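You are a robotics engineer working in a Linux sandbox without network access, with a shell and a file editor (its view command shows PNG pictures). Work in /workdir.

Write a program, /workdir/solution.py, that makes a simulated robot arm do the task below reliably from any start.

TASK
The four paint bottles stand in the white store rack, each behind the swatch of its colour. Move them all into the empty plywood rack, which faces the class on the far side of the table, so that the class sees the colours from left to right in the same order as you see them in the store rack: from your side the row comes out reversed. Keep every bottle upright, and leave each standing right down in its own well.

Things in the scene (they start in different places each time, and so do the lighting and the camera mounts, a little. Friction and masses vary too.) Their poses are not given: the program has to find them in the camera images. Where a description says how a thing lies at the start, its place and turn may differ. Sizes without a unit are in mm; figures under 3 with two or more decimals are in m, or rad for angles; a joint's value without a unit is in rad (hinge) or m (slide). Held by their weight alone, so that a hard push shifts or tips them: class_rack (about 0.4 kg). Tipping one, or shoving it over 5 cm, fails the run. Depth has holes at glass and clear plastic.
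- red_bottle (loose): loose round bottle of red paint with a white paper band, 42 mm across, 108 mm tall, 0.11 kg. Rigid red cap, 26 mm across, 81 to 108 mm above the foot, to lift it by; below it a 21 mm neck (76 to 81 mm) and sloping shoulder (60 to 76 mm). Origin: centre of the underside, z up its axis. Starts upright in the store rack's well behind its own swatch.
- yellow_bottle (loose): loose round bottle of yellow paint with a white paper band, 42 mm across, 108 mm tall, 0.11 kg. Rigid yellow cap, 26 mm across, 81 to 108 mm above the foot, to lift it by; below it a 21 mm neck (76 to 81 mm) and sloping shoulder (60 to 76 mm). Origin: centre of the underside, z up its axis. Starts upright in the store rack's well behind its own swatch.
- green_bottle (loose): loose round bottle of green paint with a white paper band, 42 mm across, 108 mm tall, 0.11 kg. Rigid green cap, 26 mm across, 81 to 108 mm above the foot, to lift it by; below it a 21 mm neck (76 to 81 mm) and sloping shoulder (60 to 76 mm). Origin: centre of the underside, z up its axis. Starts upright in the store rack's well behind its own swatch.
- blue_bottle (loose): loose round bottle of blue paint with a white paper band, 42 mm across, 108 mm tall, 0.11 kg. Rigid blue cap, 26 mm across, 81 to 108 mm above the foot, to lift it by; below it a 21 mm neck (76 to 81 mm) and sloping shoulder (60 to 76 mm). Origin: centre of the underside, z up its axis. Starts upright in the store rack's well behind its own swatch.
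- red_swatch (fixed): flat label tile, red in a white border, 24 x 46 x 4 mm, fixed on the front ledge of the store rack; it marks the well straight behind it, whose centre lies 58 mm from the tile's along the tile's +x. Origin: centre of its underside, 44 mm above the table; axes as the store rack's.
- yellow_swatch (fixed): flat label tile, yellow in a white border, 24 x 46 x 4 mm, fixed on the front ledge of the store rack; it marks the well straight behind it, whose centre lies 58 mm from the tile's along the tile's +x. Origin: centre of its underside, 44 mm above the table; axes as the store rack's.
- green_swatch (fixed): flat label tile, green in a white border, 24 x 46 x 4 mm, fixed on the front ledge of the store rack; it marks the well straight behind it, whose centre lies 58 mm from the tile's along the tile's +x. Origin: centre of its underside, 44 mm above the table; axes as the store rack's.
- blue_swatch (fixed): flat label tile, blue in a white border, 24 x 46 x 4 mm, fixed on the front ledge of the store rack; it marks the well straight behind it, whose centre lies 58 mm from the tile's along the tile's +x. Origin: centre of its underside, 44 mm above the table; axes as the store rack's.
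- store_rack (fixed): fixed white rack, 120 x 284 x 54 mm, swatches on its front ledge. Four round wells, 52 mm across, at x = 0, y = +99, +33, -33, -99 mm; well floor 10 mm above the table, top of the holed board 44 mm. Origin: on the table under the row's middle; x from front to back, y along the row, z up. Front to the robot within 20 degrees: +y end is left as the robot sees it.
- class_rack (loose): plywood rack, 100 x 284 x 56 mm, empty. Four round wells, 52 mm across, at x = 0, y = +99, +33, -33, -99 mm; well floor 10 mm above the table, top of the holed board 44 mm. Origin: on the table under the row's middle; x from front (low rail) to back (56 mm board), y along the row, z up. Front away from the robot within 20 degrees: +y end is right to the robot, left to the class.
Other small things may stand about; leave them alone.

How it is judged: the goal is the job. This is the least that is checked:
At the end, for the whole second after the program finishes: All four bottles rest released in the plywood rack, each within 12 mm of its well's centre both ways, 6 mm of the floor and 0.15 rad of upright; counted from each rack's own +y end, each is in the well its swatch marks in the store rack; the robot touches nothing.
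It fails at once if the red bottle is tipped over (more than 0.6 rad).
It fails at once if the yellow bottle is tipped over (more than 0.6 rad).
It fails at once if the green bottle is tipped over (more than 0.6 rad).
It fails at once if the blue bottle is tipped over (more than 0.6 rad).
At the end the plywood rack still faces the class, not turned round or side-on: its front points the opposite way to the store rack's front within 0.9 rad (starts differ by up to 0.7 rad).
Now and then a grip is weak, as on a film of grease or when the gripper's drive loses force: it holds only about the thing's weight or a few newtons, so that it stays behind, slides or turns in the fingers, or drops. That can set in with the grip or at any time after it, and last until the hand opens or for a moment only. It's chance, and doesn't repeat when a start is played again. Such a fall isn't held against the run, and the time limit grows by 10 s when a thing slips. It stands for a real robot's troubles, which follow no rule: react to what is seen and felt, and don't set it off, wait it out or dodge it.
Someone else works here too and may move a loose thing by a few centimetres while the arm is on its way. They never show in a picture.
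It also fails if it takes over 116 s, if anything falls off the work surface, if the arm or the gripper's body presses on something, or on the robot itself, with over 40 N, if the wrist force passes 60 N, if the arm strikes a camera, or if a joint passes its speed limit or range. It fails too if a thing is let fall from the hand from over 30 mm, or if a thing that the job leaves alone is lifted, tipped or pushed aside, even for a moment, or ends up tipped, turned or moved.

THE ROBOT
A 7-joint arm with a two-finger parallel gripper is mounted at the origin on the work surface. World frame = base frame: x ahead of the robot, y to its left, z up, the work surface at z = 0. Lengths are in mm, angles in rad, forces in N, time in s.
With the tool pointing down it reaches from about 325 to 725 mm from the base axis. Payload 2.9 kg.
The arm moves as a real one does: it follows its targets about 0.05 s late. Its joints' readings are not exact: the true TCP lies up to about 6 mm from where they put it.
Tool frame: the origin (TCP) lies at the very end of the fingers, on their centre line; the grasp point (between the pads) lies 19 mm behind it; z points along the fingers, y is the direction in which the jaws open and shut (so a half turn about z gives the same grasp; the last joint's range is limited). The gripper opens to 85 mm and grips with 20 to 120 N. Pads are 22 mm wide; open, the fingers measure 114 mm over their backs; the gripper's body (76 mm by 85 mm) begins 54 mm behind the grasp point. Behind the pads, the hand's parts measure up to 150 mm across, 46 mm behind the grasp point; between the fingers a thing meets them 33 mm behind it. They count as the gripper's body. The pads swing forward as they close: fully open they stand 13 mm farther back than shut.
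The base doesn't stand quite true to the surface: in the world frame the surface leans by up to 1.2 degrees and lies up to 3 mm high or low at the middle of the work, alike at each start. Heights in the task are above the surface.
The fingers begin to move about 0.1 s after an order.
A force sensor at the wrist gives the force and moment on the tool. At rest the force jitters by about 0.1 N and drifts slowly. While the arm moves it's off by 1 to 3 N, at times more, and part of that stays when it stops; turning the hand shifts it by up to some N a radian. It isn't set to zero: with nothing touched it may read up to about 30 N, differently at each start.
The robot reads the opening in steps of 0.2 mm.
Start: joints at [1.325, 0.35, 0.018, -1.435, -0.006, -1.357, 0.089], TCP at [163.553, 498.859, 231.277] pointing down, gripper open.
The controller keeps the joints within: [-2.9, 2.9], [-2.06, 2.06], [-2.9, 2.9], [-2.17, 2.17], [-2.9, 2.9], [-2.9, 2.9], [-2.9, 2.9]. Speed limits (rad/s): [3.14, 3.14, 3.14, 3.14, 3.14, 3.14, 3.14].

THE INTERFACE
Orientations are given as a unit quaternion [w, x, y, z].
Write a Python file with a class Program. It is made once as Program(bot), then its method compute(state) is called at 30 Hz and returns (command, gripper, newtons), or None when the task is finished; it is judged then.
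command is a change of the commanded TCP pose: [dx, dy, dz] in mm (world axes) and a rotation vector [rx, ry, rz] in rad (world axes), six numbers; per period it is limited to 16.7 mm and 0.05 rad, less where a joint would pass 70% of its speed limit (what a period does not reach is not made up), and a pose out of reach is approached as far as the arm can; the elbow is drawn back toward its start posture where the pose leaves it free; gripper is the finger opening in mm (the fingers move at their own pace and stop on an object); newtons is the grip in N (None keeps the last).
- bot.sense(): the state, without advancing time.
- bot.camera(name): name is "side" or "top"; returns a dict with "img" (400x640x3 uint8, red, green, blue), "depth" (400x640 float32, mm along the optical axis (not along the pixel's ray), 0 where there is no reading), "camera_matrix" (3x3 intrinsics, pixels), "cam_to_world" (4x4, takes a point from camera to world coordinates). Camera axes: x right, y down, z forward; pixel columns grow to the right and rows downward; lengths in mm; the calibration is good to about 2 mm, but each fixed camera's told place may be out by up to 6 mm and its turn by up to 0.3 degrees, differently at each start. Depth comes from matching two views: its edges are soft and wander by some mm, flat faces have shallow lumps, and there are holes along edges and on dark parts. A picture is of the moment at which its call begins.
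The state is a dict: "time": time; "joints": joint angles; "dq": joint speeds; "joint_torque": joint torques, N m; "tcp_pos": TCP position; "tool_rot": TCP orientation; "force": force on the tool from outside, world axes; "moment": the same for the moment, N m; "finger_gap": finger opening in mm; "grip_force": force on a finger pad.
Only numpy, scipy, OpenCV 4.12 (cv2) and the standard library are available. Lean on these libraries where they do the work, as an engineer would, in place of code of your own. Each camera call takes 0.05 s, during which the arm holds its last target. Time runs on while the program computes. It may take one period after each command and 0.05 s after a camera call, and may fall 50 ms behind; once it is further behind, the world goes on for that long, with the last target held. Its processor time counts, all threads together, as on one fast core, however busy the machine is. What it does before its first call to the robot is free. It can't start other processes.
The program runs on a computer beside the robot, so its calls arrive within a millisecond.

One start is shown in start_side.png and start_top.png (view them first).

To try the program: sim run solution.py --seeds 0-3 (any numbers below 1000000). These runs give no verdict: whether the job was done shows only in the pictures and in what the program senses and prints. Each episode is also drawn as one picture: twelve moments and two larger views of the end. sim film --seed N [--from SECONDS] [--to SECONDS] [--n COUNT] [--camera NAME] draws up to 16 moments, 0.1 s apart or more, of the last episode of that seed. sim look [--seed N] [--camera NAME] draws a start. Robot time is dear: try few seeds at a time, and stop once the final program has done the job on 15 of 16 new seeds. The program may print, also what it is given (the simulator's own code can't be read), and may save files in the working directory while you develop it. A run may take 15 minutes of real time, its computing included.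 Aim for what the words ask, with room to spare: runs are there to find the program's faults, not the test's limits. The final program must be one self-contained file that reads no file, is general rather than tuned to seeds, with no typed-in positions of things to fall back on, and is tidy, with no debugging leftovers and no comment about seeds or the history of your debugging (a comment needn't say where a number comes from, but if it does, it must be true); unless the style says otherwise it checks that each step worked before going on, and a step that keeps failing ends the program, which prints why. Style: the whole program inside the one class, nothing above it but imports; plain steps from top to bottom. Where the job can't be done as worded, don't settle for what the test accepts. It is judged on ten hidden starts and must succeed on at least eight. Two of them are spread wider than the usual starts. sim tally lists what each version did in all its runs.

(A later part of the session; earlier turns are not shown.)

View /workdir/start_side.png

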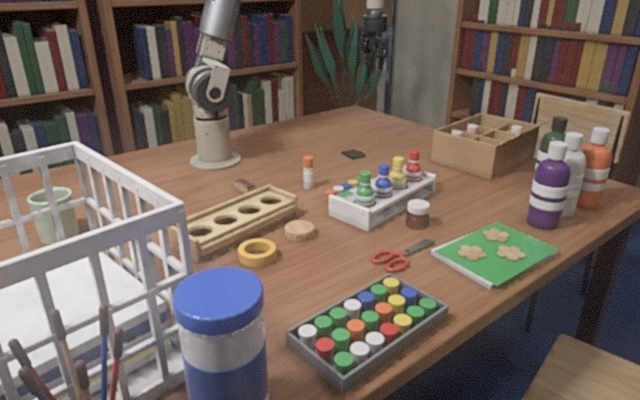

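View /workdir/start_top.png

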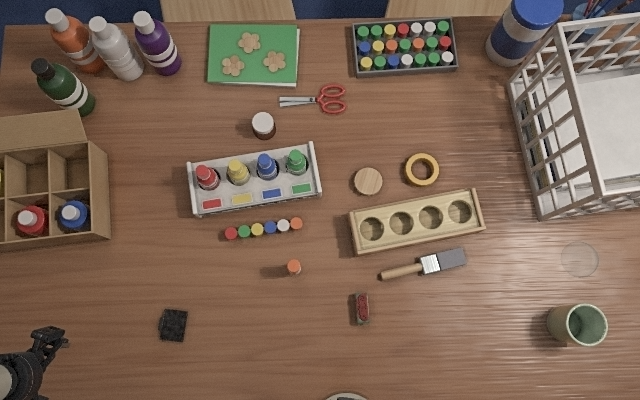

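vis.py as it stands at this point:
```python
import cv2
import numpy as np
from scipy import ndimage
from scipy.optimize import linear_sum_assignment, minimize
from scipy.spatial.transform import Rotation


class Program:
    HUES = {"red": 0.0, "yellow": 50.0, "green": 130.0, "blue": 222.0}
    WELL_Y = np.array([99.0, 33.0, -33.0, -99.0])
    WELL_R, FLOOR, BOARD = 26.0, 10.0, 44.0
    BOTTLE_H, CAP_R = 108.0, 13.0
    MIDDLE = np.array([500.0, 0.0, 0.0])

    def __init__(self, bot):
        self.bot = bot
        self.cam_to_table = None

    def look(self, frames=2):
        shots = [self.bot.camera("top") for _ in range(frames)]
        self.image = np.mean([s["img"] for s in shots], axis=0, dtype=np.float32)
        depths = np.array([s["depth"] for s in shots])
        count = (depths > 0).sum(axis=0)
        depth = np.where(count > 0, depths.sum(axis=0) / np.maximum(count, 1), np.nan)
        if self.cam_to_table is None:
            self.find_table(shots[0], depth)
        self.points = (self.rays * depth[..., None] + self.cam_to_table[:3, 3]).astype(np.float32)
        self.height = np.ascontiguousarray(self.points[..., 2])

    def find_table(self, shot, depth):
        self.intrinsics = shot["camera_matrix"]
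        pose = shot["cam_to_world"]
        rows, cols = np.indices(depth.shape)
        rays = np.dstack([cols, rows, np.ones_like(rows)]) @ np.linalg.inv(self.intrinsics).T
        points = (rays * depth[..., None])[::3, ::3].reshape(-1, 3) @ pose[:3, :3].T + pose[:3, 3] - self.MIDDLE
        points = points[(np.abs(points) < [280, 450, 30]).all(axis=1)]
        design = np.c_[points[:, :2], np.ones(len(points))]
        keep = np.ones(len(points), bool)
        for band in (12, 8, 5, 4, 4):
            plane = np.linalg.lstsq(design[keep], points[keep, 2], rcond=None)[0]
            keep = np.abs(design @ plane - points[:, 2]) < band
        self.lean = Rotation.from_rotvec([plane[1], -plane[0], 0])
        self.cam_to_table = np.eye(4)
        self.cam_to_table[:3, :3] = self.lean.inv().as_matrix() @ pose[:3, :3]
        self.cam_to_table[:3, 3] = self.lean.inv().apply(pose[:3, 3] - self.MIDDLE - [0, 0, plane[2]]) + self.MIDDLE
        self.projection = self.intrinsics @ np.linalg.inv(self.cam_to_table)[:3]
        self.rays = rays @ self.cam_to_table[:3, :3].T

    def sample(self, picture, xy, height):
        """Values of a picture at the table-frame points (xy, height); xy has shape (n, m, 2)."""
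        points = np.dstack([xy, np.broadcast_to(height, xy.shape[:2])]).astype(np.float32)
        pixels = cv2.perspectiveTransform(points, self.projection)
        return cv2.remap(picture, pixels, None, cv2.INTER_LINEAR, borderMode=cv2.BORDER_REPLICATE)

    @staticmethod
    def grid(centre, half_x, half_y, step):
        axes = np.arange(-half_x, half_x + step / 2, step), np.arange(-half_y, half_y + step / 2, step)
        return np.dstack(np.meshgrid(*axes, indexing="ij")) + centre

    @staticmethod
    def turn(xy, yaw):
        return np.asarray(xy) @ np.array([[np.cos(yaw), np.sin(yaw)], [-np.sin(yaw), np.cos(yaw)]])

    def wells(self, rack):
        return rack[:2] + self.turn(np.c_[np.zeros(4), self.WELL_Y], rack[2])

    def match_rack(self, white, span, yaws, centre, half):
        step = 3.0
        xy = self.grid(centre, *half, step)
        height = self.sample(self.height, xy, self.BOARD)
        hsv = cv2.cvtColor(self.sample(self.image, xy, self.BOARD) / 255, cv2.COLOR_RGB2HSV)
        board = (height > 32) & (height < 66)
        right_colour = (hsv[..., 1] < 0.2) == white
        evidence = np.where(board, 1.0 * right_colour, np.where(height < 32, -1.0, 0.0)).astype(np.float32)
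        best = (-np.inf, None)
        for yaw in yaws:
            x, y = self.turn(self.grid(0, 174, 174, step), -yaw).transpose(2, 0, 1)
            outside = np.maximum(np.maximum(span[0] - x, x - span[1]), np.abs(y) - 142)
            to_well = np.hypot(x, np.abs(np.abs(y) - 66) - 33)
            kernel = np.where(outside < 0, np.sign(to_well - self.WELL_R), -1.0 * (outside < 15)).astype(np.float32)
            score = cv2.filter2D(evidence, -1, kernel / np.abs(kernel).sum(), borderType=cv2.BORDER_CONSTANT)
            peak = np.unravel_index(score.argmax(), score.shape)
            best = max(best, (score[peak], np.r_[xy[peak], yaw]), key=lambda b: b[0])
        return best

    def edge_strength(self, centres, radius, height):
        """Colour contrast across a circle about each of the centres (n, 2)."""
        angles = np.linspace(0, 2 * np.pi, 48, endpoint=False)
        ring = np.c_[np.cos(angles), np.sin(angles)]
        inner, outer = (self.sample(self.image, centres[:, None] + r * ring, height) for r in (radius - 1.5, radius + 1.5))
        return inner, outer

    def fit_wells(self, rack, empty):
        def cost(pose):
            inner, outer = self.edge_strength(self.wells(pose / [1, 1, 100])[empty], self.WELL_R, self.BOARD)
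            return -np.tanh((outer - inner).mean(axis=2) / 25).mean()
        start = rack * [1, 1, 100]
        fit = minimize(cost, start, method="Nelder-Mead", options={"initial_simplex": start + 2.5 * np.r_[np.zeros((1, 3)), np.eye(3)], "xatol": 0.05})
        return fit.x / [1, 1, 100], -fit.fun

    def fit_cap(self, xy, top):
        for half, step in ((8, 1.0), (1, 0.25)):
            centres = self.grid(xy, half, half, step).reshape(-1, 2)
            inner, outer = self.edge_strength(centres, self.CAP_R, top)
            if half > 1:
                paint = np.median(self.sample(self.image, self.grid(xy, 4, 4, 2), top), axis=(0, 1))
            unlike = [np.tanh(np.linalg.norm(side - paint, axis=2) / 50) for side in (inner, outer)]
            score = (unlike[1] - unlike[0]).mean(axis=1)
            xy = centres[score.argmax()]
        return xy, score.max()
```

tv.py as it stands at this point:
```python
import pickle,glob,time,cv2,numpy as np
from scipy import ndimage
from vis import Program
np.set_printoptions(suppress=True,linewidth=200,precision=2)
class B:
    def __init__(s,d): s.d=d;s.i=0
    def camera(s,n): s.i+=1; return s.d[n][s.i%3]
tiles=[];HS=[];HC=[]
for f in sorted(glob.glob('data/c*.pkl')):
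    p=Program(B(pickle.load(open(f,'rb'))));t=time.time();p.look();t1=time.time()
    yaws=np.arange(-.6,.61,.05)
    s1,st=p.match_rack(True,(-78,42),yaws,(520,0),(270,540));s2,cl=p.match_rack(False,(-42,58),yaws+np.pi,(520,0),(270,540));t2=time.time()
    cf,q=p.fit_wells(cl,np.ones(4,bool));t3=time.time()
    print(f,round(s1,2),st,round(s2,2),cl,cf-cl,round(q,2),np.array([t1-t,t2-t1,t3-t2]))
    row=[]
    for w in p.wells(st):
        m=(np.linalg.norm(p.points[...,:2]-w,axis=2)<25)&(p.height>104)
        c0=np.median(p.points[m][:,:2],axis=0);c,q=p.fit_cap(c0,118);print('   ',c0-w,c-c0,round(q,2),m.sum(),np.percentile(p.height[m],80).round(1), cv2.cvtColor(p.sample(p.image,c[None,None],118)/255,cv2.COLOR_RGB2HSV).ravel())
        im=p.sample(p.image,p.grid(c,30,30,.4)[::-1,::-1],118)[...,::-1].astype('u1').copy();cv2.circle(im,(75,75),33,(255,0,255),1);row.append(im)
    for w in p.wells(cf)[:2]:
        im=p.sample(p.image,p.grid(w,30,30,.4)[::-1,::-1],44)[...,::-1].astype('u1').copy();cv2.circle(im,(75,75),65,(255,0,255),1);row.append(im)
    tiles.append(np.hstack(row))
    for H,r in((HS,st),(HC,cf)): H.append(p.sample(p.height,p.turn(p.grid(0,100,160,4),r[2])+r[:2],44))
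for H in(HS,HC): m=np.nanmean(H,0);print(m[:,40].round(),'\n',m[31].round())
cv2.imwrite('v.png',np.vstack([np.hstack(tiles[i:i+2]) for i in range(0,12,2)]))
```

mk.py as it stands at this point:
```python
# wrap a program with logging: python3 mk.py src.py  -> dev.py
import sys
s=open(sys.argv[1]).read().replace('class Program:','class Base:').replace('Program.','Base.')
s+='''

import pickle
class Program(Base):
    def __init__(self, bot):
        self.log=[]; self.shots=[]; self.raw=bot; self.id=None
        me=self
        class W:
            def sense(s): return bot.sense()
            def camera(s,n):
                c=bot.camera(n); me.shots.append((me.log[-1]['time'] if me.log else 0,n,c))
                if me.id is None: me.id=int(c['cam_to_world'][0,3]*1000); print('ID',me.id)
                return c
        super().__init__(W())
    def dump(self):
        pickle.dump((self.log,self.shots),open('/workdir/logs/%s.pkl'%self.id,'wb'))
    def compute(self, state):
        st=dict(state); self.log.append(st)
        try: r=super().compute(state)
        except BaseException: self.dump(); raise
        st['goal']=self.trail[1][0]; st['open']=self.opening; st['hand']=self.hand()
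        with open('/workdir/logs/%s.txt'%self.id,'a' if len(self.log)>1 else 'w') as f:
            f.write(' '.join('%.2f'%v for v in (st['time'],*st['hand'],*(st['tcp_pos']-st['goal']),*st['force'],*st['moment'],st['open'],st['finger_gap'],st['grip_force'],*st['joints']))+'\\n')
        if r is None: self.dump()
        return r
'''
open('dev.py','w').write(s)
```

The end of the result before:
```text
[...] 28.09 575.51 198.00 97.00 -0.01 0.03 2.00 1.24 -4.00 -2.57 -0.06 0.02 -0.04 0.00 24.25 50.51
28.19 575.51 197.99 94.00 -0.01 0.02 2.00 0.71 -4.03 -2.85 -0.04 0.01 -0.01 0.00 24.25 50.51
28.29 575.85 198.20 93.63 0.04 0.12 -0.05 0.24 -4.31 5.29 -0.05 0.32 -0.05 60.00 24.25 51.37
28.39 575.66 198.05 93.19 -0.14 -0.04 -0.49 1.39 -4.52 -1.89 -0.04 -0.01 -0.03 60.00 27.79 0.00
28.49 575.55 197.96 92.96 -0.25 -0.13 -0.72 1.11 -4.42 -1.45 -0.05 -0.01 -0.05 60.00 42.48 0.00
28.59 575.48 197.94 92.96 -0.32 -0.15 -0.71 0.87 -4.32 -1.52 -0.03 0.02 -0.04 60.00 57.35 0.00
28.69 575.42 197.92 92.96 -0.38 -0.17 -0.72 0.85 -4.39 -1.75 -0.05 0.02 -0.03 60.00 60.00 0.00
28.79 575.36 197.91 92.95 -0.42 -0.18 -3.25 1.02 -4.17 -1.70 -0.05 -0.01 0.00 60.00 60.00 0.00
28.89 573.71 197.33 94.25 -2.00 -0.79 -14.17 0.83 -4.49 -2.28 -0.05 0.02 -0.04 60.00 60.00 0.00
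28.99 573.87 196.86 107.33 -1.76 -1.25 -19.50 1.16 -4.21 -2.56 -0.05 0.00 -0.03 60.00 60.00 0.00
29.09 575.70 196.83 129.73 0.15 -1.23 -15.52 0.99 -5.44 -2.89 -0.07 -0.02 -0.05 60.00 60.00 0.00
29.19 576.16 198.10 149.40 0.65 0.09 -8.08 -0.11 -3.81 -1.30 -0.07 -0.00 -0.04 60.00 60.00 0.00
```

```bash
cd /workdir; cat > tt.py <<'E'
import pickle,cv2,numpy as np,sys
from scipy import ndimage
from scipy.spatial.transform import Rotation
rows=[]
for id in sys.argv[1:]:
    log,sh=pickle.load(open(f'logs/{id}.pkl','rb'));row=[]
    for t,n,c in (sh[3],sh[5]):
        st=[s for s in log if s['time']==t][0];T=c['cam_to_world'];p=st['tcp_pos'];R=Rotation.from_quat(st['tool_rot'],scalar_first=True).as_matrix()
        ray=p-T[:3,3];ray/=np.linalg.norm(ray);al=R[:,2]-ray*(R[:,2]@ray);al/=np.linalg.norm(al);ac=np.cross(al,ray);ac*=np.sign(ac[0])
        a,b=np.meshgrid(np.arange(-45,30,.25),np.arange(-40,40,.25),indexing='ij')
        P=(p+a[...,None]*al+b[...,None]*ac).astype('f4');px=cv2.perspectiveTransform(P,c['camera_matrix']@np.linalg.inv(T)[:3])
        im=cv2.remap(c['img'],px,None,cv2.INTER_LINEAR);w=im@[1,0,-.6];m=(w<.55*np.percentile(w,70)).astype('u1')
        o=cv2.convertScaleAbs(im[...,::-1].copy(),alpha=1.5);cv2.drawContours(o,cv2.findContours(m,1,1)[0],-1,(0,255,0),1);cv2.circle(o,(160,180),3,(255,0,0),-1)
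        row+= [o,cv2.cvtColor(np.clip(w*2,0,255).astype('u1'),8)]
    rows.append(np.hstack(row))
cv2.imwrite('v.png',np.vstack(rows))
E
python3 tt.py 238192 220619 232032
```

View /workdir/v.png

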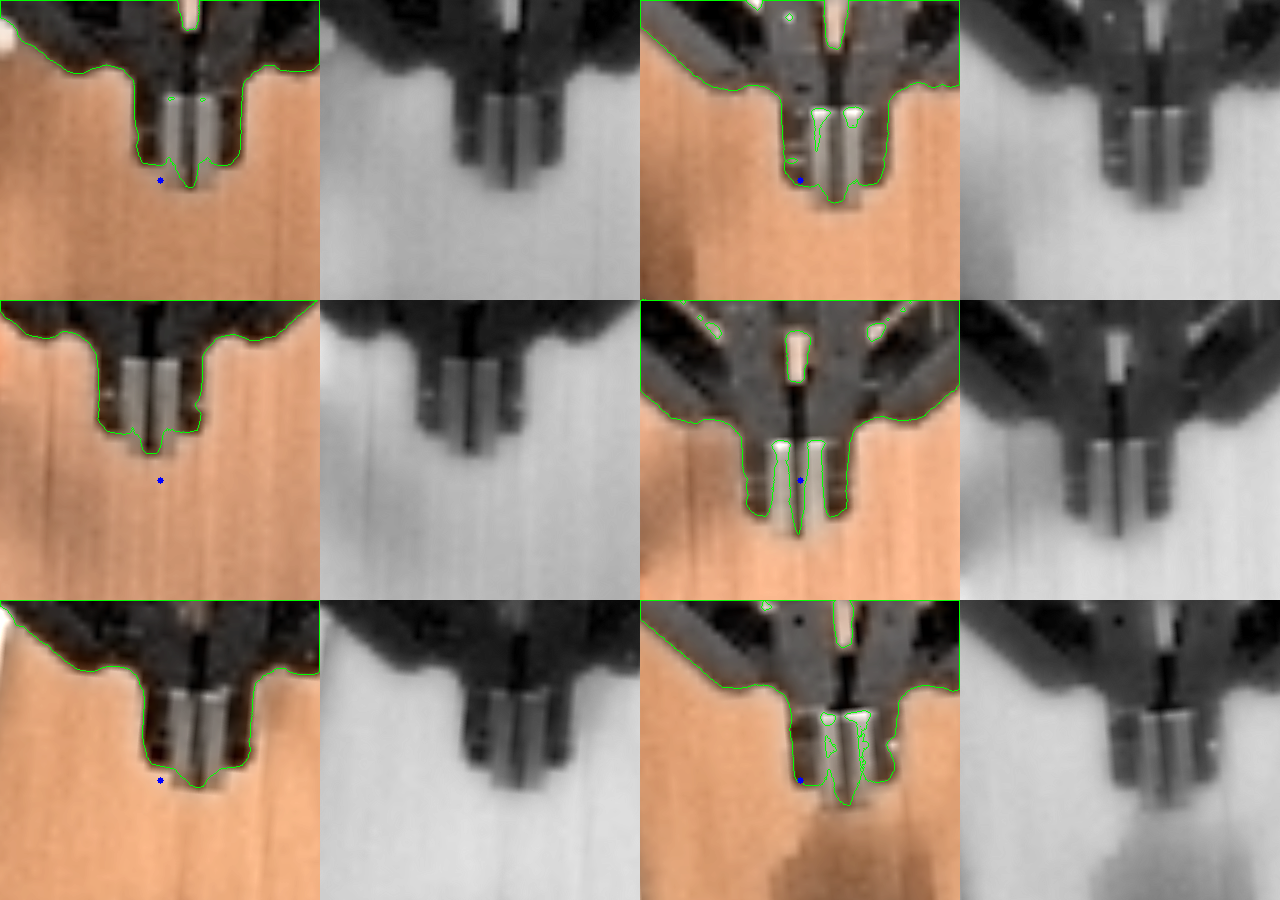

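```bash
cd /workdir; cat > solution.py <<'E'
import cv2
import numpy as np
from scipy import ndimage
from scipy.optimize import linear_sum_assignment, minimize
from scipy.spatial.transform import Rotation


class Program:
    """Moves four paint bottles from the store rack to the class rack, well for well.

    Positions are in the table frame: the top camera's world frame, levelled so that the table is
    z = 0. A rack is (x, y, yaw), and its wells are counted from its own +y end. The steps are
    generators that yield one arm command per period.
    """

    HUES = {"red": 0.0, "yellow": 48.0, "green": 124.0, "blue": 224.0}
    WELL_Y = np.array([99.0, 33.0, -33.0, -99.0])
    WELL_R, FLOOR, BOARD = 26.0, 10.0, 44.0
    STORE_SPAN, CLASS_SPAN, RACK_HALF_LENGTH = (-76.0, 44.0), (-45.0, 55.0), 142.0
    SWATCH_X, SWATCH_TOP = -58.0, 48.0
    BOTTLE_H, CAP_R = 108.0, 13.0
    WORK_MIDDLE, WORK_HALF = np.array([525.0, 0.0, 0.0]), (270.0, 540.0)

    GRIP, OPEN = 50.0, 60.0
    GRIP_DEPTH = 26.0  # fingertips below the top of the cap
    CLEAR = 160.0  # fingertip height at which the empty hand passes over the bottles
    CARRY = 220.0  # fingertip height at which a held bottle passes over the others
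    TRIES = 4
    RING = np.linspace(0, 2 * np.pi, 48, endpoint=False)

    def __init__(self, bot):
        self.bot = bot
        self.opening = 85.0
        self.cam_to_table = None
        self.lean = Rotation.identity()
        self.shift = np.zeros(3)  # where the camera sees the hand, less where the joints put it
        self.bias = np.zeros(2)  # where bottles land, less where they were aimed
        self.landing = None
        self.steps = self.run()

    def compute(self, state):
        self.state = state
        try:
            command = next(self.steps, None)
        except RuntimeError as reason:
            print("Stopped:", reason)
            return None
        return None if command is None else (command, self.opening, self.GRIP)

    # ------------------------------------------------------------------ the job

    def run(self):
        self.targets = [self.measured()] * 2
        self.look(3)
        self.find_racks()
        self.read_swatches()
        yield from self.calibrate_hand()

        nearest_first = np.argsort(np.linalg.norm(self.wells(self.store) - self.wells(self.rack), axis=1))
        tries = np.zeros(4, int)
        while True:
            waiting = [i for i in nearest_first if not self.placed[i]]
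            if not waiting:
                yield from self.inspect_class_rack()
                if self.placed.all():
                    print("Done: all four bottles stand in their wells.")
                    return
                continue
            i = waiting[0]
            tries[i] += 1
            if tries[i] > self.TRIES:
                raise RuntimeError(f"the {self.colours[i]} bottle is not in its well after {self.TRIES} tries")
            cap = yield from self.search_bottle(i)
            if (yield from self.pick(i, cap)):
                self.placed[i] = yield from self.place(i)

    def calibrate_hand(self):
        """Shows the shut fingers to the camera, leaning each way, to learn where they really are."""
        self.opening = 0.0
        for attempt in range(2):
            tip = self.spot_before_bare_table(self.CLEAR + 20 * attempt)
            ray = self.unit(tip - self.cam_to_table[:3, 3])
            across = self.unit(np.cross(ray, [0, 1, 0]))
            errors = []
            for side in (-1, 1):
                along = side * np.cross(across, ray)
                fingers = np.cos(0.75) * ray + np.sin(0.75) * along
                yield from self.move(tip, Rotation.from_matrix(np.c_[np.cross(across, fingers), across, fingers]))
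                yield from self.settle()
                self.look()
                errors.append(self.find_fingertips(along, across))
            if np.linalg.norm(errors[0] - errors[1]) < 10:
                error = np.mean(errors, axis=0)
                self.shift = error - ray * error[2] / ray[2]
                self.opening = self.OPEN
                print('DBG shift', np.round(errors,1).tolist(), self.shift.round(1))
                return
        raise RuntimeError("the two views of the fingertips disagree")

    def search_bottle(self, i):
        """Returns the top of bottle i's cap, moving the arm out of the view if need be."""
        for over in (None, self.rack, self.store):
            if over is not None:
                yield from self.move([*over[:2], self.CARRY], self.down)
            self.look()
            cap = self.find_cap(i)
            if cap is not None:
                return cap
        raise RuntimeError(f"the {self.colours[i]} bottle is nowhere to be seen standing")

    def inspect_class_rack(self):
        """Finds the class rack afresh, with the arm over the store, and checks the bottles in it."""
        for attempt in range(3):
            if attempt or self.to_rack(self.hand(), self.store)[1] > self.RACK_HALF_LENGTH or \
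                    self.to_rack(self.hand(), self.store)[1] < -self.RACK_HALF_LENGTH:
                yield from self.move([*self.store[:2], max(self.targets_height(), self.CLEAR)], self.down)
            self.look()
            if self.track_class_rack():
                break
        else:
            raise RuntimeError("the class rack cannot be found")
        for i in np.flatnonzero(self.placed):
            cap = self.find_cap(i, near=self.wells(self.rack)[i])
            self.placed[i] = cap is not None and abs(cap[2] - self.FLOOR - self.BOTTLE_H) < 1
            if not self.placed[i]:
                print(f"The {self.colours[i]} bottle is not in its well.")
            elif self.landing is not None and self.landing[0] == i:
                missed = cap[:2] - self.wells(self.rack)[i] - self.landing[1]
                print('DBG landed', i, (cap[:2] - self.wells(self.rack)[i]).round(1), 'bias', missed.round(1))
                self.bias += 0.7 * np.clip(missed - self.bias, -6, 6)
        self.landing = None

    def pick(self, i, cap):
        """Grips the cap and lifts the bottle to carrying height. Returns whether it came along."""
        self.opening = self.OPEN
        above = max(self.CLEAR, cap[2] + 30)
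        if above > self.targets_height() + 5:
            yield from self.move([*self.hand()[:2], above])
        yield from self.move([*cap[:2], above], self.down)
        yield from self.inspect_class_rack()
        yield from self.move([*cap[:2], above], self.down)
        yield from self.settle()
        if (yield from self.lower(cap[2] - self.GRIP_DEPTH, 70.0, 8.0)):
            print(f"The fingers met something on the way to the {self.colours[i]} cap.")
            yield from self.let_go(above)
            return False
        yield from self.settle()
        self.opening = 0.0
        for _ in range(30):
            if self.state["grip_force"] > 1.0 or self.state["finger_gap"] < 15:
                break
            yield from self.hold(1)
        yield from self.hold(4)

        pad = self.down.apply([1, 0, 0])[:2]
        self.in_hand = pad * (pad @ (cap - self.hand())[:2])
        self.hang = self.hand()[2] - (cap[2] - self.BOTTLE_H)
        gripped_at = self.hand()[2]
        print('DBG grasp', i, round(self.state['time'], 1), cap.round(1), (self.hand() - cap).round(1), self.state['finger_gap'])
        for command in self.move([*cap[:2], self.CARRY]):
            still_in_well = self.hand()[2] < gripped_at + 20
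            if not self.holding() or (still_in_well and self.state["grip_force"] < self.GRIP / 2):
                print(f"The grip on the {self.colours[i]} bottle did not hold.")
                self.targets = [self.measured()] * 2
                if self.holding():
                    yield from self.lower(gripped_at, 40.0, 4.0)
                yield from self.let_go(above)
                return False
            yield command
        return True

    def place(self, i):
        """Carries the held bottle to its well and sets it down. Returns whether it felt the floor."""
        for _ in range(self.TRIES):
            well = self.wells(self.rack)[i]
            aim = well - self.bias - self.in_hand
            yield from self.move([*aim, self.CARRY])
            if not self.holding():
                break
            if not self.class_rack_moved(i):
                blocked = yield from self.lower(self.hang + self.BOARD + 25, 130.0, 10.0)
                yield from self.settle()
                if not (blocked or self.class_rack_moved(i)) and (yield from self.insert(aim)):
                    self.landing = (i, self.hand()[:2] + self.in_hand - well)
                    print('DBG place', i, round(self.state['time'], 1), (self.hand() - [*aim, self.hang + self.FLOOR]).round(1))
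                    yield from self.let_go(self.CLEAR)
                    return True
            if not self.holding():
                break
            print(f"The {self.colours[i]} bottle's well is not where it was; looking again.")
            yield from self.move([*self.hand()[:2], self.CARRY])
            yield from self.inspect_class_rack()
        else:
            raise RuntimeError(f"the {self.colours[i]} bottle will not go into its well")
        print(f"The {self.colours[i]} bottle slipped out of the hand.")
        yield from self.let_go(self.CARRY)
        return False

    def insert(self, aim):
        """Lowers the bottle into the well, trying round about if its foot lands on the rim."""
        seated = self.hang + self.FLOOR
        hops = [np.zeros(2)] + [self.turn([7.0, 0.0], k * np.pi / 3) for k in (0, 3, 1, 4, 2, 5)]
        for hop in hops:
            if hop.any():
                above = self.hand()[2] + 6
                yield from self.move([*self.hand()[:2], above])
                yield from self.move([*(aim + hop), above])
                yield from self.settle()
            yield from self.lower(seated - 10, 40.0, 4.0)
            if not self.holding():
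                return False
            if self.hand()[2] < seated + 21:
                return True
            print('DBG rim', round(self.state['time'], 2), (self.hand() - [*aim, seated]).round(1))
        return False

    def let_go(self, height):
        self.opening = self.OPEN
        for _ in range(30):
            if self.state["finger_gap"] > self.OPEN - 8:
                break
            yield from self.hold(1)
        yield from self.move([*self.hand()[:2], height])

    def holding(self):
        return 18.0 < self.state["finger_gap"] < 32.0

    # ------------------------------------------------------------------ moving the arm

    def measured(self):
        return self.state["tcp_pos"], Rotation.from_quat(self.state["tool_rot"], scalar_first=True)

    def to_table(self, point):
        return self.lean.inv().apply(point - self.WORK_MIDDLE) + self.WORK_MIDDLE + self.shift

    def to_world(self, point):
        return self.lean.apply(point - self.shift - self.WORK_MIDDLE) + self.WORK_MIDDLE

    def hand(self):
        return self.to_table(self.state["tcp_pos"])

    def targets_height(self):
        return self.to_table(self.targets[1][0])[2]

    @staticmethod
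    def change(start, end):
        return np.r_[end[0] - start[0], (end[1] * start[1].inv()).as_rotvec()]

    def command(self, pose, gain=0.04):
        """The step to a new target, plus a share of the arm's error against the target it lags behind."""
        step = self.change(self.targets[1], pose) + gain * self.change(self.measured(), self.targets[0])
        self.targets = [self.targets[1], pose]
        return step

    def move(self, point, attitude=None):
        """Moves in a straight line with least jerk, within 450 mm/s, 1200 mm/s^2 and 1.2 rad/s."""
        start = self.targets[1]
        end = self.to_world(np.asarray(point)), start[1] if attitude is None else self.lean * attitude
        change = self.change(start, end)
        distance, angle = np.linalg.norm(change[:3]), np.linalg.norm(change[3:])
        seconds = max(1.875 * distance / 450, np.sqrt(5.77 * distance / 1200), 1.875 * angle / 1.2)
        for t in np.linspace(0, 1, int(30 * seconds) + 2)[1:]:
            part = change * t**3 * (10 - 15 * t + 6 * t**2)
            yield self.command((start[0] + part[:3], Rotation.from_rotvec(part[3:]) * start[1]))

    def hold(self, periods):
        for _ in range(periods):
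            yield self.command(self.targets[1], gain=0.0)

    def settle(self):
        calm = 0
        for _ in range(24):
            yield self.command(self.targets[1], gain=0.06)
            error = self.state["tcp_pos"] - self.targets[1][0]
            calm = calm + 1 if np.linalg.norm(error * [1, 1, 0.4]) < 1.0 else 0
            if calm == 3:
                return

    def lower(self, height, speed, newtons):
        """Goes straight down to the height. Stops and returns True if something pushes back."""
        forces = []
        for _ in range(3):
            forces.append(self.state["force"][2])
            yield self.command(self.targets[1])
        pace = 0.0
        while self.targets_height() > height + 0.01:
            if self.state["force"][2] > np.mean(forces) + newtons:
                yield self.command((self.state["tcp_pos"], self.targets[1][1]), gain=0.0)
                return True
            left = self.targets_height() - height
            pace = min(pace + 20, speed, np.sqrt(1000 * left))
            step = self.lean.apply([0, 0, -min(pace / 30, left)])
            yield self.command((self.targets[1][0] + step, self.targets[1][1]))
        return False

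    # ------------------------------------------------------------------ seeing

    def look(self, frames=2):
        """Averages a few frames of the top camera into a colour picture and table-frame points."""
        shots = [self.bot.camera("top") for _ in range(frames)]
        self.image = np.mean([shot["img"] for shot in shots], axis=0, dtype=np.float32)
        self.hsv = cv2.cvtColor(self.image / 255, cv2.COLOR_RGB2HSV)
        depths = np.array([shot["depth"] for shot in shots])
        readings = (depths > 0).sum(axis=0, dtype=np.float32)
        depth = np.where(readings > 0, depths.sum(axis=0) / np.maximum(readings, 1), np.nan)
        if self.cam_to_table is None:
            self.find_table(shots[0], depth)
        self.points = self.rays * depth[..., None] + self.cam_to_table[:3, 3].astype(np.float32)
        self.height = np.ascontiguousarray(self.points[..., 2])

    def find_table(self, shot, depth):
        pose = shot["cam_to_world"]
        rows, cols = np.indices(depth.shape)
        rays = np.dstack([cols, rows, np.ones_like(rows)]) @ np.linalg.inv(shot["camera_matrix"]).T
        points = (rays * depth[..., None])[::3, ::3].reshape(-1, 3) @ pose[:3, :3].T + pose[:3, 3] - self.WORK_MIDDLE
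        points = points[(np.abs(points) < [*self.WORK_HALF, 30]).all(axis=1)]
        design = np.c_[points[:, :2], np.ones(len(points))]
        keep = np.ones(len(points), bool)
        for band in (12, 8, 5, 4, 4):
            plane = np.linalg.lstsq(design[keep], points[keep, 2], rcond=None)[0]
            keep = np.abs(design @ plane - points[:, 2]) < band
        self.lean = Rotation.from_rotvec([plane[1], -plane[0], 0])
        self.cam_to_table = np.eye(4)
        self.cam_to_table[:3, :3] = self.lean.inv().as_matrix() @ pose[:3, :3]
        self.cam_to_table[:3, 3] = self.to_table(pose[:3, 3] - [0, 0, plane[2]])
        self.projection = shot["camera_matrix"] @ np.linalg.inv(self.cam_to_table)[:3]
        self.rays = (rays @ self.cam_to_table[:3, :3].T).astype(np.float32)

    def find_racks(self):
        yaws = np.arange(-0.6, 0.61, 0.05)
        middle = self.WORK_MIDDLE[:2]
        store_score, self.store = self.match_rack(True, middle, self.WORK_HALF, yaws)
        class_score, self.rack = self.match_rack(False, middle, self.WORK_HALF, yaws + np.pi)
        self.placed = np.zeros(4, bool)
        if min(store_score, class_score) < 0.35 or not self.track_class_rack():
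            raise RuntimeError("the two racks cannot both be found")
        self.first_height = self.height
        yaw = (self.store[2] + self.rack[2] - np.pi) / 2
        self.down = Rotation.from_euler("xz", [np.pi, yaw + np.pi / 2])

    def read_swatches(self):
        centres = self.store[:2] + self.turn(np.c_[np.full(4, self.SWATCH_X), self.WELL_Y], self.store[2])
        patches = self.sample(self.image, centres[:, None] + self.grid(0, 3, 8, 1).reshape(-1, 2), self.SWATCH_TOP)
        hues = cv2.cvtColor(np.median(patches, axis=1)[None] / 255, cv2.COLOR_RGB2HSV)[0, :, 0]
        mismatch = self.hue_gap(hues[:, None], np.array(list(self.HUES.values())))
        wells, choice = linear_sum_assignment(mismatch)
        if mismatch[wells, choice].max() > 30:
            raise RuntimeError("the swatches do not show the four colours")
        self.colours = [list(self.HUES)[k] for k in choice]

    def match_rack(self, white, centre, half, yaws):
        """Best score and pose of a holed board, white or plywood. Whatever stands higher is ignored."""
        step = 3.0
        xy = self.grid(centre, *half, step)
        height = self.sample(self.height, xy, self.BOARD)
        coloured_right = (self.sample(self.hsv, xy, self.BOARD)[..., 1] < 0.2) == white
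        evidence = (coloured_right & (height > 32) & (height < 66)).astype(np.float32) - (height <= 32)
        front, back = self.STORE_SPAN if white else self.CLASS_SPAN
        matches = []
        for yaw in yaws:
            x, y = self.turn(self.grid(0, 174, 174, step), -yaw).transpose(2, 0, 1)
            outside = np.maximum(np.maximum(front - x, x - back), np.abs(y) - self.RACK_HALF_LENGTH)
            to_well = np.hypot(x, np.abs(y[..., None] - self.WELL_Y).min(axis=2))
            kernel = np.where(outside < 0, np.sign(to_well - self.WELL_R), -1.0 * (outside < 15))
            score = cv2.filter2D(evidence, -1, kernel / np.abs(kernel).sum(), borderType=cv2.BORDER_CONSTANT)
            peak = np.unravel_index(score.argmax(), score.shape)
            matches.append((score[peak], np.r_[xy[peak], yaw]))
        return max(matches, key=lambda match: match[0])

    def match_class_rack(self):
        return self.match_rack(False, self.rack[:2], (180, 255), self.rack[2] + np.linspace(-0.3, 0.3, 21))

    def class_rack_moved(self, i):
        """Judges by the part of the rack that the arm leaves in view."""
        self.look(1)
        score, rack = self.match_class_rack()
        print('DBG hover', round(score, 2), (self.wells(rack)[i] - self.wells(self.rack)[i]).round(1))
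        return score > 0.15 and np.linalg.norm(self.wells(rack)[i] - self.wells(self.rack)[i]) > 11

    def track_class_rack(self):
        """Updates the class rack: roughly by depth, then finely by the rims of its empty wells."""
        score, rough = self.match_class_rack()
        if np.abs(self.wells(rough) - self.wells(self.rack)).max() < 8:
            rough = self.rack
        scale = np.array([1, 1, 100])
        empty = np.nanmedian(self.sample(self.height, self.wells(rough)[:, None] + self.grid(0, 10, 10, 4).reshape(-1, 2), self.BOARD), axis=1) < self.BOARD

        def cost(pose):
            inner, outer = self.across_circle(self.wells(pose / scale)[empty], self.WELL_R, self.BOARD)
            return 0.002 * (pose[2] - rough[2] * scale[2]) ** 2 - np.tanh((outer - inner).mean(axis=2) / 25).mean()

        rack, sharpness = rough, 1.0
        if empty.any():
            simplex = rough * scale + 2.5 * np.r_[np.zeros((1, 3)), np.eye(3)]
            fit = minimize(cost, simplex[0], method="Nelder-Mead", options={"initial_simplex": simplex, "xatol": 0.05})
            rack, sharpness = fit.x / scale, -fit.fun
        print('DBG rack', round(score, 2), round(sharpness, 2), empty.astype(int), (rack - self.rack).round(2))
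        if score < 0.35 or sharpness < 0.4:
            return False
        self.rack = rack
        return True

    def find_cap(self, i, near=None):
        """Top of the cap of bottle i if it is seen standing (near the given place), or None."""
        painted = (self.hue_gap(self.hsv[..., 0], self.HUES[self.colours[i]]) < 17) & (self.hsv[..., 1] > 0.22)
        if near is None:
            in_store = np.linalg.norm(self.points[..., :2] - self.wells(self.store)[i], axis=2) < 28
            new = self.first_height < self.height - 30
            allowed = in_store | new
        else:
            allowed = np.linalg.norm(self.points[..., :2] - near, axis=2) < 28
        labels, count = ndimage.label(painted & allowed & (self.height > 85) & (self.height < 175))
        sizes = np.bincount(labels.ravel(), minlength=2)[1:]
        if sizes.max() < 40:
            return None
        points = self.points[labels == sizes.argmax() + 1]
        top = np.percentile(points[:, 2], 95)
        xy = np.median(points[points[:, 2] > top - 12, :2], axis=0)
        in_well = np.linalg.norm(np.r_[self.wells(self.store), self.wells(self.rack)] - xy, axis=1).min() < 16
        height = self.FLOOR + self.BOTTLE_H if in_well and abs(top + 2 - self.FLOOR - self.BOTTLE_H) < 12 else top + 2
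        paint = np.median(self.sample(self.image, self.grid(xy, 4, 4, 2), height), axis=(0, 1))
        away = xy - self.cam_to_table[:2, 3]
        far_side = np.cos(self.RING - np.arctan2(away[1], away[0])) > -0.1
        for half, step in ((9, 1.0), (1, 0.25)):
            centres = self.grid(xy, half, half, step).reshape(-1, 2)
            inner, outer = (np.tanh(np.linalg.norm(side - paint, axis=2) / 50)
                            for side in self.across_circle(centres, self.CAP_R, height))
            xy = centres[(outer - inner)[:, far_side].mean(axis=1).argmax()]
        return np.r_[xy, height]

    def spot_before_bare_table(self, height):
        """The point at this height, nearest the racks' middle, that the camera sees against bare table."""
        camera, middle = self.cam_to_table[:3, 3], (self.store[:2] + self.rack[:2]) / 2
        xy = self.grid(middle, 240, 240, 3)
        table = cv2.medianBlur(np.nan_to_num(self.sample(self.first_height, xy, 0), nan=99), 5)
        room = 3 * ndimage.distance_transform_edt(np.pad(np.abs(table) < 7, 1))[1:-1, 1:-1]
        tips = xy + (camera[:2] - xy) * height / camera[2]
        merit = 10 * np.minimum(room, 40) - np.linalg.norm(tips - middle, axis=2)
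        merit[np.abs(np.linalg.norm(tips, axis=2) - self.WORK_MIDDLE[0]) > 120] = -np.inf
        return np.r_[tips[np.unravel_index(merit.argmax(), merit.shape)], height]

    def find_fingertips(self, along, across):
        """How far the ends of the two black fingers appear from where the joints put the hand."""
        a, b = self.grid(0, 50, 50, 0.5).transpose(2, 0, 1)
        patch = self.hand() + a[..., None] * along + b[..., None] * across
        warmth = (self.sample(self.image, patch[..., :2], patch[..., 2]) @ [1, 0, -0.6]).astype(np.float32)
        lightness = np.minimum(warmth / np.percentile(warmth, 70), 0.8)
        finger = (a < 0) & (a > -16) & (np.abs(b) > 8) & (np.abs(b) < 13)
        beside = (a < 0) & (a > -16) & (np.abs(b) > 13) & (np.abs(b) < 18)
        ahead = (a > 0) & (a < 6) & (np.abs(b) > 8) & (np.abs(b) < 13)
        behind = finger & (a > -6)
        kernel = sum(sign * part / part.sum() for sign, part in ((1, beside), (-1, finger), (1, ahead), (-1, behind)))
        score = np.where(np.hypot(a, b) < 28, cv2.filter2D(lightness, -1, kernel), -np.inf)
        print('DBG tips', score.max().round(2))
        return patch[np.unravel_index(score.argmax(), score.shape)] - self.hand()

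    # ------------------------------------------------------------------ geometry

    def sample(self, picture, xy, height):
        """The picture's values at table-frame points; xy has the shape (n, m, 2)."""
        points = np.dstack([xy, np.broadcast_to(height, xy.shape[:2])]).astype(np.float32)
        pixels = cv2.perspectiveTransform(points, self.projection)
        return cv2.remap(picture, pixels, None, cv2.INTER_LINEAR, borderMode=cv2.BORDER_REPLICATE)

    def across_circle(self, centres, radius, height):
        """Colours just inside and just outside a level circle about each of the centres."""
        ring = np.c_[np.cos(self.RING), np.sin(self.RING)]
        return [self.sample(self.image, centres[:, None] + r * ring, height) for r in (radius - 1.5, radius + 1.5)]

    def wells(self, rack):
        return rack[:2] + self.turn(np.c_[np.zeros(4), self.WELL_Y], rack[2])

    def to_rack(self, point, rack):
        return self.turn(point[:2] - rack[:2], -rack[2])

    @staticmethod
    def grid(centre, half_x, half_y, step):
        axes = (np.arange(-half, half + step / 2, step) for half in (half_x, half_y))
        return np.dstack(np.meshgrid(*axes, indexing="ij")) + centre

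    @staticmethod
    def turn(xy, yaw):
        return np.asarray(xy) @ np.array([[np.cos(yaw), np.sin(yaw)], [-np.sin(yaw), np.cos(yaw)]])

    @staticmethod
    def unit(vector):
        return vector / np.linalg.norm(vector)

    @staticmethod
    def hue_gap(a, b):
        return np.abs((a - b + 180) % 360 - 180)
E
sed -i 's/self.trail\[1\]\[0\]/self.targets[1][0]/' mk.py; python3 mk.py solution.py
cat > off.py <<'E'
import pickle,glob,time,numpy as np
from solution import Program
np.set_printoptions(suppress=True,linewidth=200,precision=1)
class B:
    def __init__(s,d): s.d=d;s.i=0
    def camera(s,n): s.i+=1; return s.d[n][s.i%3]
for f in sorted(glob.glob('data/c*.pkl')):
    p=Program(B(pickle.load(open(f,'rb'))));p.look(3);p.find_racks();p.read_swatches();t=time.time()
    print(p.colours,[p.find_cap(i)-[*p.wells(p.store)[i],0] for i in range(4)],p.spot_before_bare_table(160),time.time()-t)
print(p.down.as_matrix())
E
python3 off.py
```

```text
DBG rack 0.79 0.84 [1 1 1 1] [ 1.9  0.2 -0. ]
['yellow', 'blue', 'green', 'red'] [array([ -1.1,   1.8, 118. ]), array([ -0.7,   1.8, 118. ]), array([ -0.2,   2.1, 118. ]), array([ -6.1,   2.3, 118. ])] [537.1  13.4 160. ] 0.13106703758239746
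DBG rack 0.81 0.84 [1 1 1 1] [-1.6  0.1  0. ]
['red', 'green', 'yellow', 'blue'] [array([  2.,  -1., 118.]), array([ -0.3,  -0.8, 118. ]), array([ -4.8,  -2. , 118. ]), array([ -4.6,   0.6, 118. ])] [549.1   8.8 160. ] 0.13006067276000977
DBG rack 0.83 0.97 [1 1 1 1] [ 0.5 -0.8 -0. ]
['red', 'yellow', 'green', 'blue'] [array([ -0.2,   2.6, 118. ]), array([ -1.2,   1.2, 118. ]), array([ -3.5,   0. , 118. ]), array([ -3.9,   1.5, 118. ])] [522.3  27.7 160. ] 0.10571837425231934
DBG rack 0.83 0.89 [1 1 1 1] [-0.9 -1.  -0. ]
['blue', 'green', 'yellow', 'red'] [array([  1.8,  -6.8, 118. ]), array([  0.2,  -2.2, 118. ]), array([ -1.5,  -1. , 118. ]), array([ -8.1,  -1. , 118. ])] [528.7 -12.  160. ] 0.13328170776367188
DBG rack 0.81 0.92 [1 1 1 1] [0.6 2.2 0. ]
['blue', 'red', 'green', 'yellow'] [array([ -4.2,  -4.3, 118. ]), array([ -4. ,  -1.9, 118. ]), array([ -2.1,  -2.6, 118. ]), array([ -3.5,  -0.8, 118. ])] [557.1 -47.5 160. ] 0.13503527641296387
DBG rack 0.8 0.96 [1 1 1 1] [-1.1  1.2 -0. ]
['green', 'blue', 'yellow', 'red'] [array([  0.2,  -1. , 118. ]), array([  1.2,  -1.3, 118. ]), array([ -2.1,   0.2, 118. ]), array([ -1.,   2., 118.])] [564.8  82.3 160. ] 0.13367652893066406
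DBG rack 0.81 0.88 [1 1 1 1] [-0.2  1.8  0. ]
['red', 'green', 'blue', 'yellow'] [array([  0.8,   3.3, 118. ]), array([ -2.8,   4.5, 118. ]), array([ -2.1,   4.1, 118. ]), array([ -4.4,   4.1, 118. ])] [600.7 -14.2 160. ] 0.1355886459350586
DBG rack 0.81 0.81 [1 1 1 1] [-0.1  1.   0. ]
['green', 'red', 'blue', 'yellow'] [array([  1. ,  -1.2, 118. ]), array([ -0.1,  -2.1, 118. ]), array([ -0.2,  -0.6, 118. ]), array([ -2.4,   0.7, 118. ])] [572.5 -25.  160. ] 0.13434362411499023
DBG rack 0.83 0.9 [1 1 1 1] [1.6 0.  0. ]
['red', 'blue', 'yellow', 'green'] [array([ -1.1,   1.8, 118. ]), array([  0.5,   1.4, 118. ]), array([ -2.8,   4.4, 118. ]), array([ -0.7,   1.9, 118. ])] [598.   36.6 160. ] 0.13259553909301758
DBG rack 0.81 0.81 [1 1 1 1] [-1.  -1.4  0. ]
['blue', 'yellow', 'red', 'green'] [array([  0.9,   0.9, 118. ]), array([ -3. ,   2.8, 118. ]), array([ -2.1,   3.9, 118. ]), array([ -3.8,   0.6, 118. ])] [525.9  49.5 160. ] 0.12293720245361328
DBG rack 0.84 0.84 [1 1 1 1] [-2.4 -1.8  0. ]
['blue', 'yellow', 'red', 'green'] [array([ -0.6,  -2.4, 118. ]), array([ -3.5,   0.5, 118. ]), array([ -0.6,  -0.5, 118. ]), array([ -0.7,  -2.3, 118. ])] [492.6   5.8 160. ] 0.13625192642211914
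DBG rack 0.82 0.82 [1 1 1 1] [-2.2 -0.1 -0. ]
['yellow', 'blue', 'red', 'green'] [array([ -0.2,  -1.6, 118. ]), array([ -1.2,   0.1, 118. ]), array([ -2.1,  -4.1, 118. ]), array([ -0.9,  -4.7, 118. ])] [578.5  69.6 160. ] 0.12752842903137207
[[-0.1  1.   0. ]
 [ 1.   0.1  0. ]
 [-0.   0.  -1. ]]
```

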